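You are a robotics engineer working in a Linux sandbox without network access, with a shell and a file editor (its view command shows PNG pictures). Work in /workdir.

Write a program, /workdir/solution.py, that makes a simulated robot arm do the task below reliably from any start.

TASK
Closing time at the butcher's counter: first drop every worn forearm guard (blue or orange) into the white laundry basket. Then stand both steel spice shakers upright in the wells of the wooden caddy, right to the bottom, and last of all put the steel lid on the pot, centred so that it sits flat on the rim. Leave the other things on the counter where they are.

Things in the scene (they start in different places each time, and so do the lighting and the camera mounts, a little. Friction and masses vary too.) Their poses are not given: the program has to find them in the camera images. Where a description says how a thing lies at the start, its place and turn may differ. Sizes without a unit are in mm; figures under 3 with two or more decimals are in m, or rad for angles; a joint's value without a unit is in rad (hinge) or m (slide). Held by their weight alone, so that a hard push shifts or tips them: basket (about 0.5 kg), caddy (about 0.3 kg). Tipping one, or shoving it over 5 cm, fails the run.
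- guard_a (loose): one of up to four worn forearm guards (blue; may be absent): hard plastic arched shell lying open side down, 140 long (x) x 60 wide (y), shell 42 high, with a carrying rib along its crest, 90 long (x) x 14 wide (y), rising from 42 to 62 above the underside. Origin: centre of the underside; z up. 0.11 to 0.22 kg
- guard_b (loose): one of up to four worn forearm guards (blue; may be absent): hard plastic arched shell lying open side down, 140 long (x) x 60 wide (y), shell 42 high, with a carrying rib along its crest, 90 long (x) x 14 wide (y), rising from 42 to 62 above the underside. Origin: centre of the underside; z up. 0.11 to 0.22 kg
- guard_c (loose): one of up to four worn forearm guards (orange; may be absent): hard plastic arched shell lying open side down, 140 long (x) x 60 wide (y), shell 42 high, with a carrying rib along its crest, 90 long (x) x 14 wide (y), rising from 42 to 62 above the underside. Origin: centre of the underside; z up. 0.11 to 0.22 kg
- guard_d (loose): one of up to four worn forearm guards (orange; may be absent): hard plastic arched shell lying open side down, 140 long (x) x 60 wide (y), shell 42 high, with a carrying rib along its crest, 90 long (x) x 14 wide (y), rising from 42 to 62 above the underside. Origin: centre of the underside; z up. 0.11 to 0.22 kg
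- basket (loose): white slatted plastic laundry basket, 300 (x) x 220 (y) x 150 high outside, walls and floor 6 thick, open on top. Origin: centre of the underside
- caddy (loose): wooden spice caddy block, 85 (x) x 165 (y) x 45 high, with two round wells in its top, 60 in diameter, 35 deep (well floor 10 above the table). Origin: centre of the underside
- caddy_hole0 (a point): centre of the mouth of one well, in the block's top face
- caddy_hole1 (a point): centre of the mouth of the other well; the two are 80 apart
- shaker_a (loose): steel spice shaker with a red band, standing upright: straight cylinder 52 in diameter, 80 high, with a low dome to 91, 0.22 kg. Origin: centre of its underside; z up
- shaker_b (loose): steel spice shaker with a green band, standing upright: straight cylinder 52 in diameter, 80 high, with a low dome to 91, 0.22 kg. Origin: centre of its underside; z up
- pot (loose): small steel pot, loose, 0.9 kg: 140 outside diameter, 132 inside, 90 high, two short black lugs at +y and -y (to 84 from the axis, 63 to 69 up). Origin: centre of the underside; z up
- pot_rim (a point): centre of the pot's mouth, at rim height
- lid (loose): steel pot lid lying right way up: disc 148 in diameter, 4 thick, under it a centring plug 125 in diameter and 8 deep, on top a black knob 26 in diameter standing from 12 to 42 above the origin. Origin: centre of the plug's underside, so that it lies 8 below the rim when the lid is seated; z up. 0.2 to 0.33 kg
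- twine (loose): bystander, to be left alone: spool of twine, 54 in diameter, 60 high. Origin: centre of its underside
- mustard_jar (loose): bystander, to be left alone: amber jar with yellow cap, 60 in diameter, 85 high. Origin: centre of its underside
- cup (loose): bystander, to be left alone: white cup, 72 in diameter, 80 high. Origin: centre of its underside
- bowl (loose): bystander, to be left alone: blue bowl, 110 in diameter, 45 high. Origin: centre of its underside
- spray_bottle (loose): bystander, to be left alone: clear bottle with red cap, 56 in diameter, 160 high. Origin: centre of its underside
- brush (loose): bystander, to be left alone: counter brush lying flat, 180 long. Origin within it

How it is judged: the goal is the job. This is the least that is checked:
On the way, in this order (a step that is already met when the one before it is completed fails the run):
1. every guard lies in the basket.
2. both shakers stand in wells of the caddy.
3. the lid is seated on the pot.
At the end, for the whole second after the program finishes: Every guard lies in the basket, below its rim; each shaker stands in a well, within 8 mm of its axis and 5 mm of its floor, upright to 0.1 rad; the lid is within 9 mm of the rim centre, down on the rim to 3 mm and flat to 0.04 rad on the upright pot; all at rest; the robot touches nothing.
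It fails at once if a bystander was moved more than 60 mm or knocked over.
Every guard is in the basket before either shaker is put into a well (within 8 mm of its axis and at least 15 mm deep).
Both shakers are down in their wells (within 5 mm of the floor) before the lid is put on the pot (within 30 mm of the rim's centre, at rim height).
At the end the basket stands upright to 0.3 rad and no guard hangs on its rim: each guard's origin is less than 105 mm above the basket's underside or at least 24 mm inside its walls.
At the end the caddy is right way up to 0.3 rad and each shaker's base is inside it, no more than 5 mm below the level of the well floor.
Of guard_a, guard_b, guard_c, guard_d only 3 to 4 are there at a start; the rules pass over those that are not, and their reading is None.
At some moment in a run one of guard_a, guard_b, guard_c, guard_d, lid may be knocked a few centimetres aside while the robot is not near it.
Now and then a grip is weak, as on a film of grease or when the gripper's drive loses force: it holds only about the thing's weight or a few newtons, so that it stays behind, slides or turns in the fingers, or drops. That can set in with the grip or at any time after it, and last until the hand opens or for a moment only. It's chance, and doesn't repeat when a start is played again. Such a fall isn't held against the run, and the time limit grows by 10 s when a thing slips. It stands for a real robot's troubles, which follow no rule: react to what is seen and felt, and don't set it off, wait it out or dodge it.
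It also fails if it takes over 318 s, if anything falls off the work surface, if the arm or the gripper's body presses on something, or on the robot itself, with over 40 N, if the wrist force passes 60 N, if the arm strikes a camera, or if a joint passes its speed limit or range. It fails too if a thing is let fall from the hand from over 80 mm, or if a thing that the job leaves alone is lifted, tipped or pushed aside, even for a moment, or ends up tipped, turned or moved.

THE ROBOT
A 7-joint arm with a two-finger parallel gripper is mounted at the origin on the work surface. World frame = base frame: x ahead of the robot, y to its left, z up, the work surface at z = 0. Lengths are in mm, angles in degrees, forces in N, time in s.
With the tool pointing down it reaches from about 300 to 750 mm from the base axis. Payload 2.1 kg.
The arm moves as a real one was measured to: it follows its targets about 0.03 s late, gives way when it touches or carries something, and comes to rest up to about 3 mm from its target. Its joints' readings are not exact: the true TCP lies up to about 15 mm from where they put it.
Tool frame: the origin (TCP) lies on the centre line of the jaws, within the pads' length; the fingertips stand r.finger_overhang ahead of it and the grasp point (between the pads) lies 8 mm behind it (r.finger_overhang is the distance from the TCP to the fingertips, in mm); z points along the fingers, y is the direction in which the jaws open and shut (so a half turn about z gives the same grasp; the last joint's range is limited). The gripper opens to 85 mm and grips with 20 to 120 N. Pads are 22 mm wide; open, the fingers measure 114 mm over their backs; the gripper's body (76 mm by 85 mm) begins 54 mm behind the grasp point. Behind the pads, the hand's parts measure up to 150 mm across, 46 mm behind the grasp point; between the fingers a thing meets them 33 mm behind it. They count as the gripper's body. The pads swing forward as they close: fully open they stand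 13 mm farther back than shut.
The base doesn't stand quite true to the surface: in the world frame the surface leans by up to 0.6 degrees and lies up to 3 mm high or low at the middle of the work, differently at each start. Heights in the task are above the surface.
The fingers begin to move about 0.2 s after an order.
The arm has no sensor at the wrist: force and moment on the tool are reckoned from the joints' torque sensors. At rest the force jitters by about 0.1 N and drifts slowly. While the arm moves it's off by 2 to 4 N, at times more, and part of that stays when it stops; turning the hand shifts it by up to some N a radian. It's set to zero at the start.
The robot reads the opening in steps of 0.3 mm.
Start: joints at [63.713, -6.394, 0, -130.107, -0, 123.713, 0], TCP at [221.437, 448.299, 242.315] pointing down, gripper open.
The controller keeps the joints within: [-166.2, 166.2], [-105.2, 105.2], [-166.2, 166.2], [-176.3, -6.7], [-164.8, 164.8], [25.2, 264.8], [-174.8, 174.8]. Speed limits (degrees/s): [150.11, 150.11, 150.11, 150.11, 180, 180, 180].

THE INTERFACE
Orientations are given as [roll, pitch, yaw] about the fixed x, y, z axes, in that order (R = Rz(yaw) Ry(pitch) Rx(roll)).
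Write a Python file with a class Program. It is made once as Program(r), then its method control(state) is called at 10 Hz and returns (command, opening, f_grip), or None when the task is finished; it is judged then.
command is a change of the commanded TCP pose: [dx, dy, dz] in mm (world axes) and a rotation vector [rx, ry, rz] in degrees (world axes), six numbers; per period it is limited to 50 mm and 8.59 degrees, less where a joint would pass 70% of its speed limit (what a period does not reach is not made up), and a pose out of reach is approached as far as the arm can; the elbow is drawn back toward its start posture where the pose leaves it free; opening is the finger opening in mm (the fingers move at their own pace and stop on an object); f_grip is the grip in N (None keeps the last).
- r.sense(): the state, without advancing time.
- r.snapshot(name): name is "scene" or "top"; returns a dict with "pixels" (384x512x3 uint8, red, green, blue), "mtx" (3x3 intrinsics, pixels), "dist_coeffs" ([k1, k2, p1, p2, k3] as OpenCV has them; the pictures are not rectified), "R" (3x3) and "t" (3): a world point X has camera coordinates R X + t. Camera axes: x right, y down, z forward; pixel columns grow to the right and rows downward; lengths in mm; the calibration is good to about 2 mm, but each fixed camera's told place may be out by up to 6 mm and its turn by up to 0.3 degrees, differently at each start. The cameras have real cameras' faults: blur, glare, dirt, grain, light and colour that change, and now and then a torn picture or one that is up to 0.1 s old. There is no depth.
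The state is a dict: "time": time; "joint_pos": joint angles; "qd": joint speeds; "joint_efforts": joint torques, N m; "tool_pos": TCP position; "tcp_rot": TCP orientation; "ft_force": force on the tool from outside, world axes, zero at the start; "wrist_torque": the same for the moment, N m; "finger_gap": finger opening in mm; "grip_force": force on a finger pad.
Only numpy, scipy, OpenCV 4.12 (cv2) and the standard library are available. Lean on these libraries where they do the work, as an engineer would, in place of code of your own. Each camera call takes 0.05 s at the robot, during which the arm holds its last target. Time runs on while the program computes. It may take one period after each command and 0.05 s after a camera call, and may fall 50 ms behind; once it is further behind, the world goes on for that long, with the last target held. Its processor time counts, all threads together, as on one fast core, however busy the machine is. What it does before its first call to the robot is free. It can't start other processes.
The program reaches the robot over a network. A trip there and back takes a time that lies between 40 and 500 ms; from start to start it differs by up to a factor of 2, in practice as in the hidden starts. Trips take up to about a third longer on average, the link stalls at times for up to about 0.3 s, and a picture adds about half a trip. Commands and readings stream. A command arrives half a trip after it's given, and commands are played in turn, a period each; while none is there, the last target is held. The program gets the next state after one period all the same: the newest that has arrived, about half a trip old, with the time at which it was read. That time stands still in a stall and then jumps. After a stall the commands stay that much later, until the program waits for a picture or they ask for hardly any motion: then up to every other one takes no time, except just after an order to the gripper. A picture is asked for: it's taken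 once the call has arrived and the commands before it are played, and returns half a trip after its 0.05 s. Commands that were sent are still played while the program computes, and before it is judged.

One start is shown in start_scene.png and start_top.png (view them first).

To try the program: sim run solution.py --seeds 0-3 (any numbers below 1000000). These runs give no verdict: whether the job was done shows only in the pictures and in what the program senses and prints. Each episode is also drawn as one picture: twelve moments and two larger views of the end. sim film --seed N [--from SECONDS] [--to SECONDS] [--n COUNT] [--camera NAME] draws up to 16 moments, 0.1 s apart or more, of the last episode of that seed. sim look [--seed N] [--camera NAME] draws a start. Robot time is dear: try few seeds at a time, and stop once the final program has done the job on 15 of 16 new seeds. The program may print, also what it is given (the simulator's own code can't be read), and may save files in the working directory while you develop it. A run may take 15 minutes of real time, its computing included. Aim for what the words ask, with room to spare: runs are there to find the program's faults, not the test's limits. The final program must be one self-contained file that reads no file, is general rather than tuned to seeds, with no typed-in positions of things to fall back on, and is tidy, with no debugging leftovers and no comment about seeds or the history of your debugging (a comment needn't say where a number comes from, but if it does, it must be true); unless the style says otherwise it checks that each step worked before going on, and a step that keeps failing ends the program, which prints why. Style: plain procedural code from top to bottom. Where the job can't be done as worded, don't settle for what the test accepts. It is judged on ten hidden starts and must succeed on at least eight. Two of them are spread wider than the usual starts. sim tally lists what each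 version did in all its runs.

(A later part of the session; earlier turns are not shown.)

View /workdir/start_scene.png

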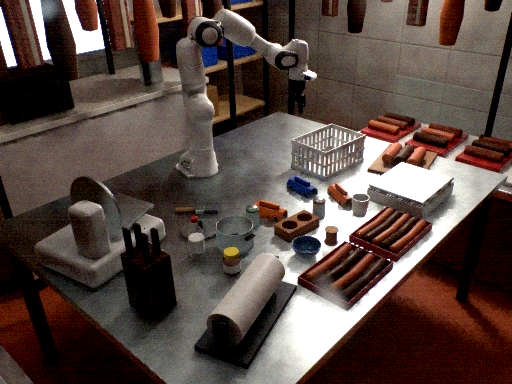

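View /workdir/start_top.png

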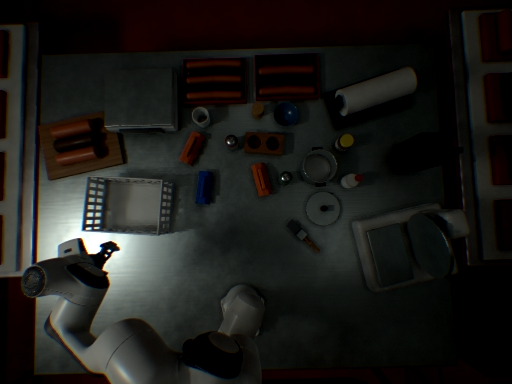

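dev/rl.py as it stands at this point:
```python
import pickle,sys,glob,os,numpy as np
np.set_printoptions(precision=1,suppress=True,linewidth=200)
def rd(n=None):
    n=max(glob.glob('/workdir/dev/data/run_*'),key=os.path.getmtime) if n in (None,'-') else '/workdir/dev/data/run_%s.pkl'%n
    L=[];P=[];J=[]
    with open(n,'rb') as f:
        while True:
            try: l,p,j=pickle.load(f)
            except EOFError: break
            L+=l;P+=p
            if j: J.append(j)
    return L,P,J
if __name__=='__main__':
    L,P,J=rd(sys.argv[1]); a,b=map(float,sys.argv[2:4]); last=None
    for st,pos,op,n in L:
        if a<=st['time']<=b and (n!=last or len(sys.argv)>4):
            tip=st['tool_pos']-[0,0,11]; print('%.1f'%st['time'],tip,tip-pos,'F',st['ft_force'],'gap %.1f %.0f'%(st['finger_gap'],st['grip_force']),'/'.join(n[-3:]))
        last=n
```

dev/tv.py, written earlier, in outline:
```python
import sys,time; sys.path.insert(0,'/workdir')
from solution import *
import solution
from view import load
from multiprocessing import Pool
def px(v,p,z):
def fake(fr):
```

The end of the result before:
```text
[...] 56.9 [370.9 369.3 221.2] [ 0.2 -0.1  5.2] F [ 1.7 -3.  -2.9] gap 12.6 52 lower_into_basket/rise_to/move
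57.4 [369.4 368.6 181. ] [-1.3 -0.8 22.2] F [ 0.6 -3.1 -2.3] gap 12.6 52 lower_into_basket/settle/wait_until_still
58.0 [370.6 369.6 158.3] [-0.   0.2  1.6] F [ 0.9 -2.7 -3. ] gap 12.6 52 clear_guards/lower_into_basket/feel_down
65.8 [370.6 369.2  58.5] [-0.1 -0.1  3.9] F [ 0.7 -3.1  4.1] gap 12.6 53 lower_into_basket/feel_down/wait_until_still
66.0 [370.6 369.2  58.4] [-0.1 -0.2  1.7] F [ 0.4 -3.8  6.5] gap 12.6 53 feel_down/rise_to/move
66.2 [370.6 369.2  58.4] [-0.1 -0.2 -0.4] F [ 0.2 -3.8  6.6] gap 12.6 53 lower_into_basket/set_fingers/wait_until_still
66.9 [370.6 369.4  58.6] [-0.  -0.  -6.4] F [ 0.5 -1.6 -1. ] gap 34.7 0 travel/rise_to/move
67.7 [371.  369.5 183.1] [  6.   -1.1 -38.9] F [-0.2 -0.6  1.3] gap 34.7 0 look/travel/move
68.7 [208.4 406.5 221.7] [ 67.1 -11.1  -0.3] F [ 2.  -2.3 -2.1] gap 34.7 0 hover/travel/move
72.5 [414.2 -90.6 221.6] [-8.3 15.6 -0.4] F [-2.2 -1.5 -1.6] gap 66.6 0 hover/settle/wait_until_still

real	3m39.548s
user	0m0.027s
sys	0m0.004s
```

```bash
cd /workdir; python3 dev/rl.py - 38.4 40.5 all; echo; python3 dev/rl.py - 130 160; python3 dev/rl.py - 157.5 160.2 all;  echo; python3 dev/rl.py - 241 274;  python3 dev/rl.py - 274 285 all; python3 dev/rl.py - 296 302
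```

View /workdir/pics/film_67_3.png

```text
38.5 [633.2 316.   57. ] [0.  0.2 0. ] F [ 0.4 -4.1 -0.7] gap 44.0 0 close_on_rib/set_fingers/wait_until_still
38.5 [633.2 316.   57. ] [0.  0.2 0. ] F [ 0.5 -4.5 -0.7] gap 44.0 0 close_on_rib/set_fingers/wait_until_still
38.6 [633.2 316.   57. ] [0.  0.2 0. ] F [ 0.7 -4.2 -0.5] gap 44.0 0 close_on_rib/set_fingers/wait_until_still
38.8 [633.2 316.   57. ] [ 0.   0.2 -0. ] F [ 1.  -4.1 -0.8] gap 44.0 0 close_on_rib/set_fingers/wait_until_still
38.8 [633.2 316.   57. ] [ 0.   0.2 -0. ] F [ 0.8 -4.  -0.7] gap 41.4 0 close_on_rib/set_fingers/wait_until_still
38.9 [633.2 316.   57. ] [ 0.   0.2 -0. ] F [ 0.6 -4.  -0.9] gap 28.0 0 close_on_rib/set_fingers/wait_until_still
39.0 [633.4 316.1  57.5] [0.2 0.3 0.5] F [ 1.2 -2.3 -0.7] gap 12.6 52 close_on_rib/set_fingers/wait_until_still
39.1 [633.2 316.1  57.2] [-0.   0.2  0.2] F [ 1.  -1.5 -0.7] gap 12.6 52 close_on_rib/set_fingers/wait_until_still
39.2 [633.2 316.1  57.2] [-0.   0.3 -3.8] F [ 0.7 -1.7  0.6] gap 12.6 52 lower_into_basket/rise_to/move
39.4 [633.2 316.   57.2] [  0.    0.2 -15.6] F [ 1.2 -1.1 -0.2] gap 14.0 4 lower_into_basket/rise_to/move
39.4 [633.2 316.   57.2] [ -0.    0.2 -33.8] F [ 1.2 -0.9 -0.1] gap 14.0 3 lower_into_basket/rise_to/move
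39.5 [634.1 316.5  60.1] [  0.9   0.7 -53.9] F [-0.3 -2.2 -2.3] gap 14.0 3 lower_into_basket/rise_to/move
39.6 [634.8 316.9  70.9] [  1.6   1.  -68.6] F [ 0.2 -1.2 -5.1] gap 14.0 1 lower_into_basket/rise_to/move
39.8 [635.  316.9  94.8] [  1.8   1.1 -70.2] F [-0.  -1.5 -2.6] gap 0.3 0 lower_into_basket/rise_to/move
39.8 [634.6 316.8 118.7] [  1.4   0.9 -69.3] F [-0.3 -2.2 -2.8] gap 0.0 0 lower_into_basket/rise_to/move
40.0 [634.3 316.7 146.4] [  1.1   0.9 -59.8] F [ 0.1 -2.2 -2.5] gap 0.0 0 lower_into_basket/rise_to/move
40.0 [634.2 316.7 171.2] [  1.    0.9 -46.8] F [ 0.2 -0.9 -2.5] gap 0.0 0 lower_into_basket/rise_to/move
40.1 [634.  316.6 194. ] [  0.8   0.7 -28. ] F [-0.1 -2.1 -2.9] gap 0.0 0 lower_into_basket/rise_to/move
40.2 [633.7 316.4 211.5] [  0.5   0.6 -10.5] F [ 0.1 -1.7 -0.5] gap 0.0 0 lower_into_basket/settle/wait_until_still
40.3 [633.6 316.4 220.7] [ 0.4  0.5 -1.3] F [-0.4 -2.8 -1.5] gap 0.0 0 lower_into_basket/settle/wait_until_still
40.5 [633.5 316.3 223.2] [0.3 0.5 1.2] F [ 0.8 -2.7 -2.5] gap 0.0 0 lower_into_basket/settle/wait_until_still

130.7 [163.5 407.8 222.1] [ 22.1 -10.6   0.1] F [-0.9 -0.9 -1.5] gap 34.7 0 hover/travel/move
135.0 [ 650.  -153.9  221.2] [-13.5  13.3  -0.8] F [ 0.1  0.6 -2.4] gap 85.1 0 hover/settle/wait_until_still
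138.0 [ 664.1 -166.6  221.3] [0.5 0.5 5.4] F [ 0.2 -1.6 -1.7] gap 85.1 0 hover/rise_to/move
138.7 [ 663.1 -166.5  142.8] [-0.5  0.6 43.4] F [ 0.2  0.5 -2.1] gap 85.1 0 hover/settle/wait_until_still
139.4 [ 664.2 -166.7   99.4] [0.7 0.4 2.1] F [ 0.4 -1.  -2.2] gap 85.1 0 try_shaker/grip_shaker/feel_down
142.9 [ 663.7 -166.6   60.2] [0.1 0.6 4.7] F [ 0.1 -1.7 -1. ] gap 85.1 0 grip_shaker/feel_down/wait_until_still
143.3 [ 663.8 -166.7   55.2] [ 0.3  0.5 -0.4] F [ 1.3 -0.7 -1.5] gap 85.1 0 grip_shaker/set_fingers/wait_until_still
144.2 [ 664.  -166.5   56.5] [0.4 0.6 0.9] F [-0.5 -0.8  0.5] gap 50.4 74 try_shaker/set_fingers/wait_until_still
144.9 [ 663.6 -166.6   55.8] [ 0.1  0.6 -6. ] F [ 0.1 -2.4 -1.1] gap 75.0 0 travel/rise_to/move
145.7 [ 664.5 -166.6  199.3] [  3.1  -1.8 -22.7] F [-0.5 -0.9 -1.9] gap 75.0 0 look/travel/move
147.8 [298.5 242.4 222. ] [ 6.4 -5.3 -0. ] F [-1.1 -0.7 -1.6] gap 75.0 0 hover/travel/move
151.4 [ 659.  -158.2  221. ] [-6.8  5.8 -1. ] F [ 0.5 -1.1 -1.1] gap 72.0 0 hover/settle/wait_until_still
153.3 [ 666.6 -163.6  221.2] [0.8 0.5 5.3] F [-0.4  0.4 -2.7] gap 72.0 0 hover/rise_to/move
154.0 [ 665.4 -163.5  118. ] [-0.4  0.6 18.7] F [ 1.3 -1.3 -1.7] gap 72.0 0 hover/settle/wait_until_still
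154.6 [ 666.5 -163.6   99.4] [0.7 0.4 2.1] F [ 0.3 -0.7 -1.9] gap 72.0 0 try_shaker/grip_shaker/feel_down
157.6 [ 665.9 -163.5   59.6] [0.1 0.6 4.1] F [ 0.8 -0.3 -0.3] gap 72.0 0 grip_shaker/feel_down/wait_until_still
158.0 [ 666.  -163.5   55.3] [ 0.2  0.5 -0.3] F [-0.7  1.  -0.8] gap 72.0 0 grip_shaker/set_fingers/wait_until_still
158.9 [ 666.2 -163.6   55.9] [ 0.4  0.4 -2.9] F [ 1.3  0.  -0.4] gap 51.8 5 carry_over/rise_to/move
159.6 [ 666.8 -163.7  111.9] [ 1.   0.3 -9.3] F [ 1.1 -1.3 -2.8] gap 21.8 0 try_shaker/carry_over/wait_until_still
160.0 [ 666.2 -163.5  121.3] [ 0.4  0.5 -4.8] F [ 0.4 -0.3 -1.9] gap 0.0 0 travel/rise_to/move
157.6 [ 665.9 -163.5   59.6] [0.1 0.6 4.1] F [ 0.8 -0.3 -0.3] gap 72.0 0 grip_shaker/feel_down/wait_until_still
157.7 [ 665.8 -163.4   58.2] [-0.   0.6  2.6] F [ 0.9 -0.2 -0.4] gap 72.0 0 grip_shaker/feel_down/wait_until_still
157.8 [ 665.8 -163.5   55.7] [0.  0.5 0.1] F [ 0.3  0.5 -0.6] gap 72.0 0 grip_shaker/feel_down/wait_until_still
157.9 [ 665.9 -163.5   55.2] [ 0.1  0.5 -0.4] F [-0.7  1.3 -0.3] gap 72.0 0 grip_shaker/feel_down/wait_until_still
158.0 [ 666.  -163.5   55.3] [ 0.2  0.5 -0.3] F [-0.7  1.  -0.8] gap 72.0 0 grip_shaker/set_fingers/wait_until_still
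158.1 [ 666.  -163.5   55.3] [ 0.2  0.5 -0.3] F [-0.8  1.2 -0.8] gap 72.0 0 grip_shaker/set_fingers/wait_until_still
158.2 [ 666.  -163.5   55.2] [ 0.2  0.5 -0.3] F [-1.2  1.1 -0.7] gap 72.0 0 grip_shaker/set_fingers/wait_until_still
158.3 [ 666.  -163.5   55.2] [ 0.2  0.5 -0.3] F [-1.2  1.2 -0.8] gap 72.0 0 grip_shaker/set_fingers/wait_until_still
158.4 [ 666.  -163.5   55.2] [ 0.2  0.5 -0.3] F [-0.6  1.2 -0.9] gap 68.6 0 grip_shaker/set_fingers/wait_until_still
158.5 [ 666.  -163.5   55.2] [ 0.2  0.5 -0.3] F [-0.2  1.4 -0.8] gap 52.9 0 grip_shaker/set_fingers/wait_until_still
158.6 [ 667.  -163.8   57.4] [1.2 0.3 1.9] F [ 0.3  0.3 -2.3] gap 50.4 74 grip_shaker/set_fingers/wait_until_still
158.7 [ 666.1 -163.4   56. ] [0.4 0.6 0.4] F [ 2.  -1.1  2.4] gap 50.4 74 grip_shaker/set_fingers/wait_until_still
158.8 [ 666.3 -163.6   56. ] [0.5 0.4 0.4] F [ 2.1 -0.3 -0.6] gap 51.5 17 grip_shaker/set_fingers/wait_until_still
158.9 [ 666.2 -163.6   55.9] [ 0.4  0.4 -2.9] F [ 1.3  0.  -0.4] gap 51.8 5 carry_over/rise_to/move
159.0 [ 666.2 -163.6   55.9] [  0.4   0.4 -12. ] F [ 1.5 -0.1 -0.7] gap 51.8 5 carry_over/rise_to/move
159.1 [ 666.2 -163.6   55.9] [  0.4   0.4 -25.2] F [ 1.6 -0.1 -0.5] gap 51.8 5 carry_over/rise_to/move
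159.2 [ 666.7 -163.7   57.4] [  0.9   0.4 -38.3] F [ 0.6  0.3 -3.8] gap 51.8 4 carry_over/rise_to/move
159.3 [ 667.  -163.6   62.9] [  1.3   0.5 -45.9] F [ 0.   1.6 -4.2] gap 51.8 4 carry_over/rise_to/move
159.4 [ 667.3 -163.5   82. ] [  1.5   0.5 -35.9] F [-1.  -0.2 -3.3] gap 51.5 4 carry_over/rise_to/move
159.5 [ 667.4 -163.8   97.9] [  1.6   0.2 -23.2] F [ 1.6 -1.1 -1.9] gap 39.2 0 carry_over/rise_to/move
159.6 [ 666.8 -163.7  111.9] [ 1.   0.3 -9.3] F [ 1.1 -1.3 -2.8] gap 21.8 0 try_shaker/carry_over/wait_until_still
159.7 [ 666.7 -163.6  119.5] [ 0.9  0.5 -1.6] F [ 0.9 -1.9 -2.8] gap 5.9 0 try_shaker/carry_over/wait_until_still
159.8 [ 666.6 -163.5  122.1] [0.8 0.5 0.9] F [ 0.  -1.8 -3.1] gap 0.0 0 try_shaker/carry_over/wait_until_still
159.9 [ 666.3 -163.6  121.6] [0.5 0.5 0.4] F [ 0.6 -0.7 -1.3] gap 0.0 0 try_shaker/carry_over/wait_until_still
160.0 [ 666.2 -163.5  121.3] [ 0.4  0.5 -4.8] F [ 0.4 -0.3 -1.9] gap 0.0 0 travel/rise_to/move
160.1 [ 666.2 -163.5  121.3] [  0.4   0.5 -18.8] F [ 0.7 -0.5 -1.6] gap 0.0 0 travel/rise_to/move
160.2 [ 666.3 -163.5  121.4] [  0.5   0.5 -38.9] F [ 0.8 -0.8 -1.5] gap 0.0 0 travel/rise_to/move

241.4 [308.2 241.2 224. ] [17.8 -6.3  2. ] F [-1.  -2.1 -1.1] gap 70.0 0 hover/travel/move
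245.2 [ 358.2 -235.6  223.6] [-2.   6.4  1.6] F [-1.  -1.1 -2.8] gap 56.0 0 hover/settle/wait_until_still
246.7 [ 359.7 -241.4  224.3] [-0.5  0.6  7.5] F [-0.6 -2.3 -2.8] gap 56.0 0 hover/rise_to/move
247.6 [ 358.5 -240.6   80.5] [-1.7  1.4 30.3] F [ 0.  -2.3 -0.9] gap 56.0 0 hover/settle/wait_until_still
248.2 [ 360.4 -241.6   52. ] [0.2 0.4 1.8] F [ 0.3 -1.7 -1.8] gap 56.0 0 hover/settle/move
248.3 [ 360.5 -241.6   51.9] [0.2 0.4 1.8] F [ 0.3 -1.9 -1.8] gap 56.0 0 hover/settle/wait_until_still
248.8 [ 359.7 -241.4   50.7] [-0.5  0.6  2.5] F [ 0.6 -2.3 -1.5] gap 56.0 0 try_lid/grip_knob/feel_down
252.3 [ 359.9 -241.5    9. ] [-0.3  0.5  5.1] F [-1.8 -1.   8.9] gap 56.0 5 grip_knob/feel_down/wait_until_still
252.5 [ 360.  -241.5    9. ] [-0.2  0.5  2.8] F [-2.3 -1.2 10.5] gap 56.0 6 feel_down/rise_to/move
252.7 [ 360.  -241.5    8.9] [-0.2  0.5 -2.8] F [-2.8 -0.7 11.6] gap 56.0 6 grip_knob/rise_to/move
252.9 [ 360.2 -241.6    9.1] [-0.1  0.3 -5.9] F [-1.5 -1.7  4.4] gap 56.0 3 grip_knob/set_fingers/wait_until_still
253.8 [ 360.2 -241.6   15.9] [-0.1  0.4  0.9] F [-1.4 -1.1  1. ] gap 23.5 89 try_lid/set_fingers/wait_until_still
254.5 [ 359.9 -241.4   15.5] [-0.4  0.6 -5.8] F [ 0.4 -2.1 -2.6] gap 56.0 0 travel/rise_to/move
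255.4 [ 360.9 -241.7  205. ] [  1.2  -3.  -17. ] F [ 0.7 -0.9  0.9] gap 56.0 0 look/travel/move
257.3 [291.  233.3 222. ] [  0.5 -13.3   0. ] F [-0.  -2.2 -2.4] gap 56.0 0 hover/travel/move
260.9 [ 358.  -233.4  221.6] [-3.2  9.  -0.4] F [-0.8 -0.9 -1.3] gap 56.0 0 hover/settle/wait_until_still
263.9 [ 360.4 -242.1  222.6] [-0.9  0.3  5.8] F [-3.1 -1.3 -3.1] gap 56.0 0 hover/rise_to/move
264.8 [ 359.4 -241.5   69.5] [-1.8  0.9 19.3] F [ 0.1 -0.4 -1.6] gap 56.0 0 hover/settle/wait_until_still
265.3 [ 361.2 -242.4   50.2] [-0.  0.  2.] F [ 0.  -3.  -1.5] gap 56.0 0 try_lid/grip_knob/feel_down
268.6 [ 360.8 -242.     9. ] [-0.4  0.5  4.9] F [-0.7 -1.   7.8] gap 56.0 5 grip_knob/feel_down/wait_until_still
268.8 [ 360.8 -241.9    9. ] [-0.5  0.5  2.4] F [-0.8 -0.5  9.7] gap 56.0 6 feel_down/rise_to/move
269.0 [ 360.8 -241.9    9. ] [-0.4  0.5 -3.3] F [-1.2 -0.4  9.3] gap 56.0 6 grip_knob/rise_to/move
269.2 [ 361.1 -242.2    9.3] [-0.1  0.2 -6.2] F [ 0.6 -1.7 -2.2] gap 56.0 0 grip_knob/set_fingers/wait_until_still
270.0 [ 361.  -242.    16.4] [-0.2  0.4 -1. ] F [-0.3 -2.6  1.1] gap 23.5 89 carry_over/rise_to/move
271.2 [ 360.9 -241.6  114.9] [ -0.3   0.8 -13.8] F [ 0.  -0.2 -6.3] gap 23.5 88 try_lid/carry_over/wait_until_still
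271.8 [ 360.4 -241.2  127.6] [-2.3  1.5 -1.2] F [ 0.1 -3.3 -4.3] gap 23.5 88 try_lid/carry_over/move
273.9 [ 615.3 -294.8  126.6] [-5.7  2.3 -2.1] F [ 0.  -1.5 -5.1] gap 23.5 88 try_lid/carry_over/wait_until_still
274.1 [ 620.6 -296.4  126.7] [-0.4  0.7 -2.1] F [-0.2 -1.4 -4.4] gap 23.5 88 try_lid/carry_over/wait_until_still
274.2 [ 620.4 -296.6  126.7] [-0.5  0.5 -2.1] F [ 0.3 -1.6 -5.1] gap 23.5 88 try_lid/rise_to/move
274.3 [ 620.3 -296.7  126.7] [-0.6  0.4 -2.1] F [-0.1 -1.6 -5.7] gap 23.5 88 close_pot/try_lid/wait_until_still
274.4 [ 620.3 -296.7  126.6] [-0.6  0.4 -2.1] F [-0.2 -1.4 -5.8] gap 23.5 88 close_pot/try_lid/wait_until_still
274.5 [ 620.3 -296.7  126.6] [-0.6  0.3 -2.1] F [-0.  -1.6 -5.8] gap 23.5 88 close_pot/try_lid/wait_until_still
274.6 [ 620.3 -296.9  126.6] [-0.7  0.2 -0.1] F [ 0.5 -1.5 -5.1] gap 23.5 88 close_pot/try_lid/feel_down
274.7 [ 620.2 -297.   126.6] [-0.7  0.1  1.9] F [ 0.3 -1.8 -5.2] gap 23.5 88 close_pot/try_lid/feel_down
274.8 [ 620.2 -297.   126.6] [-0.7  0.1  2.9] F [-0.3 -1.8 -5.4] gap 23.5 88 close_pot/try_lid/feel_down
274.9 [ 619.9 -296.8  125.5] [-1.   0.2  2.9] F [-1.1 -3.  -3.8] gap 23.5 88 close_pot/try_lid/feel_down
275.0 [ 619.6 -296.6  123.3] [-1.4  0.4  2.6] F [-0.9 -2.9 -3.9] gap 23.5 88 close_pot/try_lid/feel_down
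275.1 [ 619.8 -296.8  121.8] [-1.1  0.3  2.9] F [-1.6 -3.5 -3.8] gap 23.5 88 close_pot/try_lid/feel_down
275.2 [ 619.9 -296.8  121. ] [-1.1  0.3  2.9] F [-1.4 -2.3 -2.9] gap 23.5 88 close_pot/try_lid/feel_down
275.3 [ 619.7 -296.7  119.6] [-1.2  0.4  2.9] F [-0.2 -2.9 -3.3] gap 23.5 88 close_pot/try_lid/feel_down
275.4 [ 619.7 -296.7  117.4] [-1.2  0.4  2.6] F [ 0.  -1.4 -4.7] gap 23.5 88 close_pot/try_lid/feel_down
275.5 [ 619.8 -296.8  115.8] [-1.1  0.3  2.9] F [-0.1 -0.6 -4.3] gap 23.5 88 close_pot/try_lid/feel_down
275.6 [ 619.8 -296.7  115.3] [-1.1  0.3  2.9] F [-0.  -1.2 -3.5] gap 23.5 88 close_pot/try_lid/feel_down
275.7 [ 619.7 -296.6  113.5] [-1.2  0.4  2.9] F [ 0.7 -1.6 -2.8] gap 23.5 88 close_pot/try_lid/feel_down
275.8 [ 620.1 -296.9  112.3] [-0.8  0.2  2.9] F [ 0.1 -2.7 -2.5] gap 23.5 88 close_pot/try_lid/feel_down
275.9 [ 620.1 -296.9  112.2] [-0.8  0.2  2.9] F [-0.9 -2.8 -0.7] gap 23.5 89 close_pot/try_lid/feel_down
276.0 [ 620.1 -296.9  112.1] [-0.9  0.2  2.8] F [-1.8 -2.9  1.8] gap 23.5 89 try_lid/feel_down/wait_until_still
276.1 [ 620.1 -296.9  112. ] [-0.8  0.2  2.7] F [-2.  -2.9  3.1] gap 23.5 89 try_lid/feel_down/wait_until_still
276.2 [ 620.1 -296.9  112. ] [-0.8  0.2  0.3] F [-1.9 -2.7  3.3] gap 23.5 89 feel_down/rise_to/move
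276.3 [ 620.1 -296.9  112. ] [-0.8  0.2 -2.1] F [-2.  -2.8  3.3] gap 23.5 89 feel_down/rise_to/move
276.4 [ 620.1 -296.9  112. ] [-0.8  0.2 -3.6] F [-2.  -2.6  3.3] gap 23.5 89 try_lid/rise_to/move
276.5 [ 620.2 -296.9  112.2] [-0.7  0.1 -4.9] F [-1.4 -2.9 -1.1] gap 23.5 89 try_lid/rise_to/move
276.6 [ 620.3 -296.9  112.4] [ 0.6  2.1 -4.7] F [-0.9 -3.  -4.2] gap 23.5 88 try_lid/feel_for_opening/move
276.7 [ 620.5 -297.   112.8] [ 3.7  7.2 -4.3] F [-0.7 -1.6 -5.8] gap 23.5 88 try_lid/feel_for_opening/move
276.8 [ 620.7 -297.2  114. ] [ 7.6 13.4 -3. ] F [ 0.1 -1.7 -5.9] gap 23.5 88 try_lid/feel_for_opening/move
276.9 [ 619.4 -299.2  115. ] [ 9.3 16.6 -2.1] F [-0.  -1.4 -4. ] gap 23.5 88 try_lid/feel_for_opening/move
277.0 [ 616.5 -304.7  114.8] [ 7.6 13.1 -2.2] F [ 1.5 -0.9 -3.7] gap 23.5 88 try_lid/feel_for_opening/move
277.1 [ 612.6 -311.9  114.5] [ 3.7  5.9 -2.5] F [ 1.8 -1.5 -4.8] gap 23.5 88 feel_for_opening/settle/wait_until_still
277.2 [ 609.  -318.2  114.4] [ 0.1 -0.3 -2.6] F [ 0.8 -2.2 -5.5] gap 23.5 88 feel_for_opening/settle/wait_until_still
277.3 [ 608.2 -319.4  114.7] [-0.7 -1.6 -2.4] F [ 0.6 -1.6 -5.2] gap 23.5 88 feel_for_opening/settle/wait_until_still
277.4 [ 608.7 -318.3  114.7] [-0.2 -0.4 -2.3] F [ 1.1 -1.6 -5.1] gap 23.5 88 feel_for_opening/settle/wait_until_still
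277.5 [ 609.  -317.7  114.7] [ 0.1  0.2 -2.4] F [ 0.5 -1.1 -6.3] gap 23.5 88 feel_for_opening/settle/wait_until_still
277.6 [ 608.9 -317.8  114.7] [-0.   0.  -2.4] F [ 0.2 -1.9 -6.3] gap 23.5 88 feel_for_opening/settle/move
277.7 [ 608.9 -317.8  114.7] [-0.   0.  -2.4] F [ 0.4 -1.7 -6. ] gap 23.5 88 feel_for_opening/settle/wait_until_still
277.8 [ 608.9 -317.8  114.8] [ 0.  -0.  -2.2] F [ 1.1 -1.5 -6.9] gap 23.5 88 feel_for_opening/settle/wait_until_still
277.9 [ 609.2 -318.   116.1] [ 0.3 -0.2 -1. ] F [-0.3 -3.2 -6.5] gap 23.5 88 feel_for_opening/settle/wait_until_still
278.0 [ 609.1 -317.9  117.7] [ 0.2 -0.1  0.6] F [ 0.9 -1.6 -5.5] gap 23.5 88 feel_for_opening/settle/wait_until_still
278.1 [ 608.8 -317.8  117.5] [-0.2  0.1  0.4] F [ 0.4 -2.1 -5.7] gap 23.5 88 feel_for_opening/settle/wait_until_still
278.2 [ 608.6 -317.7  117.3] [-0.3  0.2  2.3] F [ 0.6 -2.9 -5.5] gap 23.5 88 try_lid/feel_for_opening/feel_down
278.3 [ 608.6 -317.7  117.3] [-0.3  0.2  4.3] F [ 0.4 -2.6 -5.3] gap 23.5 88 try_lid/feel_for_opening/feel_down
278.4 [ 608.6 -317.7  117.3] [-0.4  0.2  5.3] F [ 0.7 -2.6 -5. ] gap 23.5 88 try_lid/feel_for_opening/feel_down
278.5 [ 607.9 -317.3  116.2] [-1.   0.5  5.3] F [ 0.5 -3.1 -3.5] gap 23.5 88 try_lid/feel_for_opening/feel_down
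278.6 [ 607.7 -317.2  114. ] [-1.2  0.7  5. ] F [ 0.7 -1.5 -2.4] gap 23.5 88 try_lid/feel_for_opening/feel_down
278.7 [ 608.  -317.3  112.2] [-0.9  0.5  5.2] F [ 1.  -0.9 -1.4] gap 23.5 89 try_lid/feel_for_opening/feel_down
278.8 [ 608.2 -317.4  112.1] [-0.8  0.4  5.3] F [ 1.1 -1.4 -1. ] gap 23.5 88 try_lid/feel_for_opening/feel_down
278.9 [ 608.2 -317.4  111.9] [-0.8  0.5  5. ] F [ 0.1 -2.   2.2] gap 23.5 89 feel_for_opening/feel_down/wait_until_still
279.0 [ 608.4 -317.4  111.7] [-0.6  0.4  4.8] F [-0.3 -2.1  2.3] gap 23.5 89 feel_for_opening/feel_down/wait_until_still
279.1 [ 608.4 -317.4  111.7] [-0.5  0.4  2.5] F [-0.4 -2.4  2.4] gap 23.5 89 feel_down/rise_to/move
279.2 [ 608.4 -317.4  111.7] [-0.5  0.4  0.3] F [-0.4 -2.4  2.4] gap 23.5 89 feel_down/rise_to/move
279.3 [ 608.4 -317.4  111.7] [-0.5  0.4 -2.5] F [-0.5 -2.4  2.4] gap 23.5 89 feel_for_opening/rise_to/move
279.4 [ 608.5 -317.5  111.9] [-0.4  0.3 -5.2] F [ 0.5 -1.9 -0.9] gap 23.5 89 feel_for_opening/rise_to/move
279.5 [ 608.7 -317.6  112.2] [-2.5  0.2 -4.8] F [ 0.9 -2.4 -4.1] gap 23.5 88 try_lid/feel_for_opening/move
279.6 [ 608.8 -317.7  113.3] [-4.6  0.2 -3.8] F [ 1.7 -2.6 -4.6] gap 23.5 88 try_lid/feel_for_opening/move
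279.7 [ 608.9 -317.7  116.2] [-4.5  0.1 -0.8] F [-0.4 -3.2 -4.6] gap 23.5 88 feel_for_opening/settle/wait_until_still
279.8 [ 610.1 -318.   118.8] [-3.3 -0.1  1.8] F [ 0.2 -3.3 -5.9] gap 23.5 88 feel_for_opening/settle/wait_until_still
279.9 [ 611.9 -317.7  118.2] [-1.5  0.1  1.2] F [-1.3 -1.4 -4.9] gap 23.5 88 feel_for_opening/settle/wait_until_still
280.0 [ 612.7 -317.4  116.8] [-0.7  0.4 -0.2] F [-0.6 -3.4 -4. ] gap 23.5 88 feel_for_opening/settle/wait_until_still
280.1 [ 612.8 -317.5  117. ] [-0.6  0.3  1.9] F [-0.7 -3.4 -3.4] gap 23.5 88 try_lid/feel_for_opening/feel_down
280.2 [ 612.9 -317.6  117.1] [-0.5  0.2  4.1] F [-1.  -3.4 -4.3] gap 23.5 88 try_lid/feel_for_opening/feel_down
280.3 [ 612.9 -317.6  117.1] [-0.5  0.3  4.9] F [-0.9 -3.4 -4.2] gap 23.5 88 try_lid/feel_for_opening/feel_down
280.4 [ 612.7 -317.5  116.4] [-0.7  0.4  4.9] F [-0.8 -2.6 -4.7] gap 23.5 88 try_lid/feel_for_opening/feel_down
280.5 [ 612.2 -317.2  114. ] [-1.2  0.6  4.6] F [ 1.  -2.9 -4.4] gap 23.5 88 try_lid/feel_for_opening/feel_down
280.6 [ 612.5 -317.3  112.4] [-1.   0.5  4.9] F [ 1.7 -3.1 -1.6] gap 23.5 88 try_lid/feel_for_opening/feel_down
280.7 [ 612.6 -317.4  112.3] [-0.8  0.4  4.9] F [ 1.9 -4.6 -1.5] gap 23.5 88 try_lid/feel_for_opening/feel_down
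280.8 [ 612.6 -317.4  112.1] [-0.8  0.4  4.9] F [ 1.6 -3.7  0.7] gap 23.5 89 try_lid/feel_for_opening/feel_down
280.9 [ 612.8 -317.5  111.9] [-0.7  0.3  4.7] F [-0.9 -3.7  2.6] gap 23.5 89 feel_for_opening/feel_down/wait_until_still
281.0 [ 612.8 -317.5  111.9] [-0.7  0.4  4.7] F [-0.9 -3.7  2.6] gap 23.5 89 feel_for_opening/feel_down/wait_until_still
281.1 [ 612.8 -317.5  111.9] [-0.7  0.4  2.3] F [-0.8 -3.8  2.7] gap 23.5 89 feel_down/rise_to/move
281.2 [ 612.8 -317.5  111.9] [-0.7  0.4 -0.1] F [-0.8 -3.8  2.6] gap 23.5 89 feel_down/rise_to/move
281.3 [ 612.8 -317.5  111.9] [-0.7  0.4 -2.6] F [-0.9 -3.8  2.6] gap 23.5 89 feel_for_opening/rise_to/move
281.4 [ 612.9 -317.5  112.1] [-0.6  0.3 -5. ] F [-0.2 -3.  -0.5] gap 23.5 89 feel_for_opening/rise_to/move
281.5 [ 613.  -317.6  112.2] [ 0.7 -1.7 -4.8] F [ 0.4 -2.9 -3.1] gap 23.5 88 try_lid/feel_for_opening/move
281.6 [ 613.4 -317.8  113.8] [ 2.2 -3.8 -3.2] F [ 1.7 -2.8 -6. ] gap 23.5 88 try_lid/feel_for_opening/move
281.7 [ 613.2 -317.7  116.9] [ 2.1 -3.8 -0.1] F [-0.2 -1.1 -6.2] gap 23.5 88 feel_for_opening/settle/wait_until_still
281.8 [ 612.6 -317.1  118.3] [ 1.4 -3.2  1.2] F [ 0.3 -2.  -4.8] gap 23.5 88 feel_for_opening/settle/wait_until_still
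281.8 [ 612.6 -317.1  118.3] [ 1.4 -3.2  1.2] F [ 0.3 -2.  -4.8] gap 23.5 88 feel_for_opening/settle/wait_until_still
281.8 [ 612.6 -317.1  118.3] [ 1.4 -3.2  1.2] F [ 0.3 -2.  -4.8] gap 23.5 88 feel_for_opening/settle/wait_until_still
282.1 [ 610.8 -313.6  117. ] [-0.4  0.3 -0. ] F [ 1.1 -2.8 -3.1] gap 23.5 88 feel_for_opening/settle/wait_until_still
282.2 [ 610.8 -313.6  117. ] [-0.4  0.3  2. ] F [ 1.3 -3.  -2.4] gap 23.5 88 try_lid/feel_for_opening/feel_down
282.3 [ 610.8 -313.6  117. ] [-0.4  0.3  4. ] F [ 1.4 -3.3 -2.3] gap 23.5 88 try_lid/feel_for_opening/feel_down
282.4 [ 610.8 -313.6  117. ] [-0.4  0.3  5. ] F [ 1.2 -3.3 -2.3] gap 23.5 88 try_lid/feel_for_opening/feel_down
282.5 [ 610.5 -313.4  116.7] [-0.7  0.5  5. ] F [ 1.8 -3.3 -2.1] gap 23.5 88 try_lid/feel_for_opening/feel_down
282.6 [ 610.  -313.2  115.1] [-1.1  0.7  5. ] F [ 0.3 -1.8 -3. ] gap 23.5 88 try_lid/feel_for_opening/feel_down
282.7 [ 610.1 -313.3  112.7] [-1.   0.7  4.6] F [ 1.9 -1.8 -5.4] gap 23.5 88 try_lid/feel_for_opening/feel_down
282.8 [ 610.4 -313.4  112.3] [-0.8  0.6  5. ] F [ 1.2 -1.6 -4.7] gap 23.5 88 try_lid/feel_for_opening/feel_down
282.9 [ 610.4 -313.4  112.1] [-0.8  0.6  5. ] F [ 0.9 -1.3 -3.9] gap 23.5 88 try_lid/feel_for_opening/feel_down
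283.0 [ 610.4 -313.4  111.9] [-0.7  0.5  5. ] F [ 0.1 -0.9 -0.5] gap 23.5 89 try_lid/feel_for_opening/feel_down
283.1 [ 610.5 -313.4  111.9] [-0.7  0.5  5. ] F [-0.4 -0.2  0.7] gap 23.5 89 try_lid/feel_for_opening/feel_down
283.2 [ 610.5 -313.4  111.9] [-0.7  0.5  5. ] F [-0.3 -0.1  0.8] gap 23.5 89 try_lid/feel_for_opening/feel_down
283.3 [ 610.5 -313.4  111.9] [-0.7  0.5  5. ] F [-0.3 -0.   1.1] gap 23.5 89 try_lid/feel_for_opening/feel_down
283.4 [ 610.5 -313.4  111.9] [-0.7  0.5  5. ] F [-0.3 -0.2  1. ] gap 23.5 89 try_lid/feel_for_opening/feel_down
283.5 [ 610.5 -313.4  111.9] [-0.7  0.5  5. ] F [-0.2 -0.1  1. ] gap 23.5 89 try_lid/feel_for_opening/feel_down
283.6 [ 610.5 -313.4  111.9] [-0.7  0.5  5. ] F [-0.2 -0.1  1. ] gap 23.5 89 try_lid/feel_for_opening/feel_down
283.7 [ 610.5 -313.4  111.9] [-0.7  0.5  5. ] F [-0.2 -0.1  1. ] gap 23.5 89 try_lid/feel_for_opening/feel_down
283.8 [ 610.5 -313.4  111.9] [-0.7  0.5  5. ] F [-0.2  0.   1. ] gap 23.5 89 try_lid/feel_for_opening/feel_down
283.9 [ 610.5 -313.4  111.9] [-0.7  0.5  5. ] F [-0.2 -0.   1. ] gap 23.5 89 try_lid/feel_for_opening/feel_down
284.0 [ 610.5 -313.4  111.9] [-0.7  0.5  5. ] F [-0.2  0.1  1. ] gap 23.5 89 try_lid/feel_for_opening/feel_down
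284.1 [ 610.5 -313.4  111.9] [-0.7  0.5  5. ] F [-0.2  0.1  1. ] gap 23.5 89 try_lid/feel_for_opening/feel_down
284.2 [ 610.5 -313.4  111.9] [-0.7  0.5  5. ] F [-0.3  0.1  0.9] gap 23.5 89 try_lid/feel_for_opening/feel_down
284.3 [ 610.5 -313.4  111.9] [-0.7  0.5  5. ] F [-0.3  0.   0.9] gap 23.5 89 try_lid/feel_for_opening/feel_down
284.4 [ 610.5 -313.4  111.9] [-0.7  0.5  5. ] F [-0.3  0.   0.9] gap 23.5 89 try_lid/feel_for_opening/feel_down
284.5 [ 610.5 -313.4  111.9] [-0.7  0.5  5. ] F [-0.3  0.   0.9] gap 23.5 89 try_lid/feel_for_opening/feel_down
284.6 [ 610.5 -313.4  111.9] [-0.7  0.5  5. ] F [-0.3 -0.   0.9] gap 23.5 89 try_lid/feel_for_opening/feel_down
284.7 [ 610.5 -313.4  111.9] [-0.7  0.5  5. ] F [-0.3  0.   1. ] gap 23.5 89 try_lid/feel_for_opening/feel_down
284.8 [ 610.5 -313.4  111.9] [-0.7  0.5  5. ] F [-0.3  0.   0.9] gap 23.5 89 try_lid/feel_for_opening/feel_down
284.9 [ 610.5 -313.4  111.9] [-0.7  0.5  5. ] F [-0.3 -0.   1.1] gap 23.5 89 try_lid/feel_for_opening/feel_down
285.0 [ 610.5 -313.4  111.9] [-0.7  0.5  5. ] F [-0.2 -0.1  0.9] gap 23.5 89 try_lid/feel_for_opening/feel_down
297.2 [ 610.5 -313.4  111.9] [-0.7  0.5  5. ] F [-0.3 -0.5  1.3] gap 23.5 89 feel_for_opening/feel_down/wait_until_still
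297.5 [ 610.5 -313.4  111.9] [-0.7  0.5  5. ] F [-0.4 -0.4  1.2] gap 23.5 89 try_lid/set_fingers/wait_until_still
298.2 [ 610.8 -313.8  108.6] [-0.4  0.1 -3.9] F [-0.9 -1.  -1.4] gap 56.0 0 travel/rise_to/move
298.9 [ 611.  -314.1  209.5] [  1.   -2.4 -12.5] F [-0.5 -3.2 -1.3] gap 56.0 0 look/travel/move
301.4 [308.4 217.1 224. ] [ 18.4 -32.9   2. ] F [-0.1 -0.6 -1.7] gap 56.0 0
```

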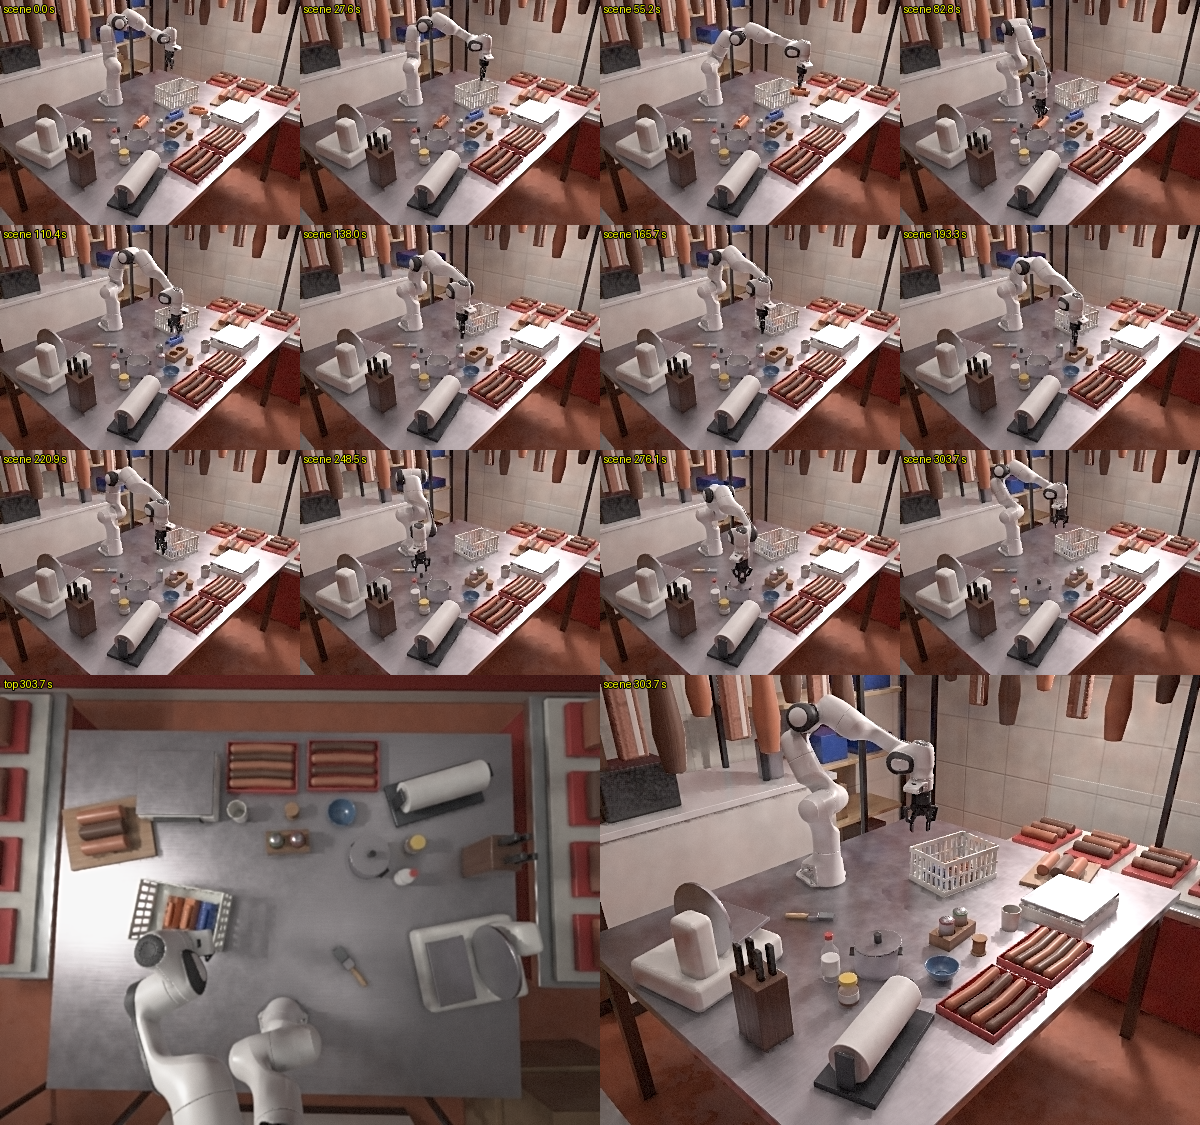

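```bash
cd /workdir/dev; cat > z2.py <<'E'
from tv import *
from rl import rd
L,P,J=rd(); j=J[-1]; print(j['pot'],j['lid'],j['offset'])
print([round(t) for t,_ in P])
ims=[]
def crop(v,c,z,r):
    a=sample(v,v['light'],stencil(100,.5)+c[:2],z); a=cv2.cvtColor(np.clip((a-np.median(a))*160+140,0,255).astype('uint8'),8)
    for t in range(0,360,15): cv2.circle(a,tuple(np.round(200+2*r*unit(t)).astype(int)),1,(0,0,255),-1)
    cv2.circle(a,(200,200),1,(0,0,255),-1)
    return a
v=take_view(fake(P[-2][1]),5); l=find_lid(v); ims+= [crop(v,j['pot'],90,68),crop(v,l,12,74),crop(v,l,42,13)]; print(l)
v=take_view(fake(P[-1][1]),3); ims+= [crop(v,j['pot'],94,74),crop(v,j['pot'],124,13),crop(v,well_centre(SimpleNamespace(**j),0),86,66)]
for w in (-40,40):
    c=well_centre(SimpleNamespace(**j),w); print(find_shaker(v,distance(CELLS,c)<20,j['caddy'],10)-c)
cv2.imwrite('/tmp/a.png',np.vstack([np.hstack(ims[:3]),np.hstack(ims[3:])]))
for st,pos,op,n in L:
    if 134.5<st['time']<138.2: print(round(st['time'],1),st['tool_pos']-pos-[0,0,11],st['tcp_rot'],st['joint_pos'].round(1),np.abs(st['qd']).max().round(1),n[-1])
E
python3 z2.py
```

View /tmp/a.png

```text
[ 601.8 -321.2] [ 353.9 -243.7] [ 2.8  3.8  0.   0.   3.   1.6 -0.  -0.   4.6  0.   0.   0. ]
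[1, 29, 44, 69, 103, 131, 148, 163, 178, 201, 216, 241, 241, 257, 301]
[ 354.5 -244.7]
[1.5 1.4]
[-0.6  0.2]
134.6 [-54.   58.2  -0.9] [179.5  -0.1  60.9] [   9.2   11.7  -19.3 -109.7    4.4  121.3  -72.8] 49.2 move
134.7 [-44.   47.1  -1. ] [179.5  -0.1  56.8] [   7.3   15.3  -19.3 -104.9    5.7  119.8  -71. ] 46.8 move
134.8 [-33.5  35.2  -0.9] [179.5  -0.   53.4] [   5.6   18.6  -19.3 -100.4    6.7  118.3  -69.3] 43.0 move
134.9 [-23.6  24.   -0.8] [179.6  -0.   50.7] [  4.1  21.1 -19.2 -96.7   7.4 117.  -67.9] 37.9 move
135.0 [-13.5  13.3  -0.8] [179.6  -0.   48.4] [  2.6  23.4 -18.7 -93.3   8.  115.8 -66.5] 31.0 wait_until_still
135.1 [-6.1  5.4 -0.8] [179.6   0.   46.8] [  1.3  25.2 -18.2 -90.6   8.2 114.8 -65.4] 22.5 wait_until_still
135.2 [-1.5  0.8 -0.6] [179.7   0.   45.8] [  0.3  26.2 -17.5 -88.9   8.2 114.1 -64.7] 12.9 wait_until_still
135.3 [ 0.6 -0.2 -0.4] [179.8  -0.2  45.5] [ -0.5  26.6 -16.8 -88.1   8.2 113.8 -64.4] 6.9 wait_until_still
135.4 [ 0.9  0.2 -0.5] [179.9  -0.2  45.5] [ -1.   26.6 -16.1 -88.    7.9 113.7 -64.2] 7.0 wait_until_still
135.5 [ 0.9  0.6 -1.1] [179.9  -0.1  45.5] [ -1.6  26.6 -15.4 -88.    7.5 113.7 -63.9] 6.9 wait_until_still
135.6 [ 0.8  0.5 -1.1] [179.9  -0.1  45.5] [ -2.   26.6 -14.8 -88.    7.2 113.7 -63.8] 6.5 wait_until_still
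135.7 [ 0.7  0.2 -0.7] [179.9  -0.1  45.5] [ -2.6  26.5 -14.1 -88.    6.9 113.7 -63.6] 6.4 wait_until_still
135.8 [ 0.7  0.4 -0.7] [179.9  -0.1  45.5] [ -3.2  26.4 -13.4 -88.    6.6 113.7 -63.4] 6.0 wait_until_still
135.9 [ 0.6  0.5 -0.9] [180.   -0.1  45.5] [ -3.6  26.4 -12.9 -88.    6.3 113.7 -63.2] 5.7 wait_until_still
136.0 [ 0.6  0.5 -0.8] [180.   -0.1  45.5] [ -4.   26.3 -12.4 -88.    6.1 113.7 -63.1] 5.5 wait_until_still
136.1 [ 0.5  0.4 -0.7] [180.   -0.1  45.5] [ -4.5  26.3 -11.8 -88.    5.8 113.7 -62.9] 5.4 wait_until_still
136.2 [ 0.5  0.5 -0.7] [-180.    -0.1   45.5] [ -4.9  26.2 -11.2 -88.    5.5 113.7 -62.8] 5.0 wait_until_still
136.3 [ 0.4  0.5 -0.7] [-180.    -0.1   45.5] [ -5.3  26.2 -10.8 -88.    5.2 113.7 -62.6] 4.8 wait_until_still
136.4 [ 0.5  0.5 -0.7] [-180.    -0.1   45.5] [ -5.7  26.2 -10.3 -88.    5.  113.7 -62.5] 4.5 wait_until_still
136.5 [ 0.4  0.5 -0.7] [-180.    -0.1   45.5] [ -6.1  26.1  -9.8 -88.    4.8 113.7 -62.4] 4.4 wait_until_still
136.6 [ 0.5  0.5 -0.7] [-180.    -0.1   45.5] [ -6.4  26.1  -9.4 -88.    4.6 113.8 -62.3] 4.0 wait_until_still
136.7 [ 0.5  0.5 -0.7] [-180.    -0.1   45.5] [ -6.7  26.1  -9.1 -88.    4.4 113.8 -62.2] 4.1 wait_until_still
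136.8 [ 0.5  0.5 -0.7] [-180.    -0.1   45.5] [ -7.1  26.1  -8.6 -88.    4.2 113.8 -62. ] 3.8 wait_until_still
136.9 [ 0.5  0.5 -0.7] [-180.    -0.1   45.5] [ -7.4  26.   -8.2 -88.    4.  113.8 -61.9] 3.7 wait_until_still
137.0 [ 0.5  0.5 -0.7] [-180.    -0.1   45.5] [ -7.7  26.   -7.9 -88.    3.9 113.8 -61.8] 3.5 wait_until_still
137.1 [ 0.5  0.5 -0.7] [-180.    -0.1   45.5] [ -7.9  26.   -7.6 -88.    3.7 113.8 -61.7] 3.3 wait_until_still
137.2 [ 0.5  0.5 -0.7] [-180.    -0.1   45.5] [ -8.2  26.   -7.2 -88.    3.5 113.8 -61.7] 3.3 wait_until_still
137.3 [ 0.5  0.5 -0.7] [-180.    -0.1   45.5] [ -8.5  26.   -6.9 -88.    3.4 113.8 -61.6] 3.0 wait_until_still
137.4 [ 0.5  0.5 -0.7] [-180.    -0.1   45.5] [ -8.7  26.   -6.6 -88.    3.3 113.8 -61.5] 2.9 wait_until_still
137.5 [ 0.5  0.5 -0.7] [-180.    -0.1   45.5] [ -9.   26.   -6.3 -88.    3.1 113.8 -61.4] 2.9 wait_until_still
137.6 [ 0.5  0.5 -0.7] [-180.    -0.1   45.5] [ -9.1  26.   -6.1 -88.    3.  113.8 -61.3] 2.8 wait_until_still
137.7 [ 0.5  0.5 -0.7] [-180.    -0.1   45.5] [ -9.4  25.9  -5.8 -88.    2.9 113.8 -61.3] 2.6 wait_until_still
137.8 [ 0.5  0.5 -0.7] [-180.    -0.1   45.5] [ -9.6  25.9  -5.6 -88.    2.8 113.8 -61.2] 2.4 wait_until_still
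137.9 [ 0.5  0.5 -0.7] [-180.    -0.1   45.5] [ -9.8  25.9  -5.3 -88.    2.6 113.8 -61.1] 2.2 wait_until_still
138.0 [0.5 0.5 5.4] [-180.    -0.1   45.5] [-10.   25.9  -5.1 -88.    2.5 113.8 -61.1] 2.2 move
138.1 [ 0.5  0.5 22.4] [-180.    -0.1   45.5] [-10.1  25.9  -4.9 -88.    2.4 113.8 -61. ] 2.1 move
138.2 [ 0.5  0.5 47. ] [-180.    -0.1   45.5] [-10.3  25.9  -4.7 -88.    2.3 113.8 -60.9] 1.9 move
```

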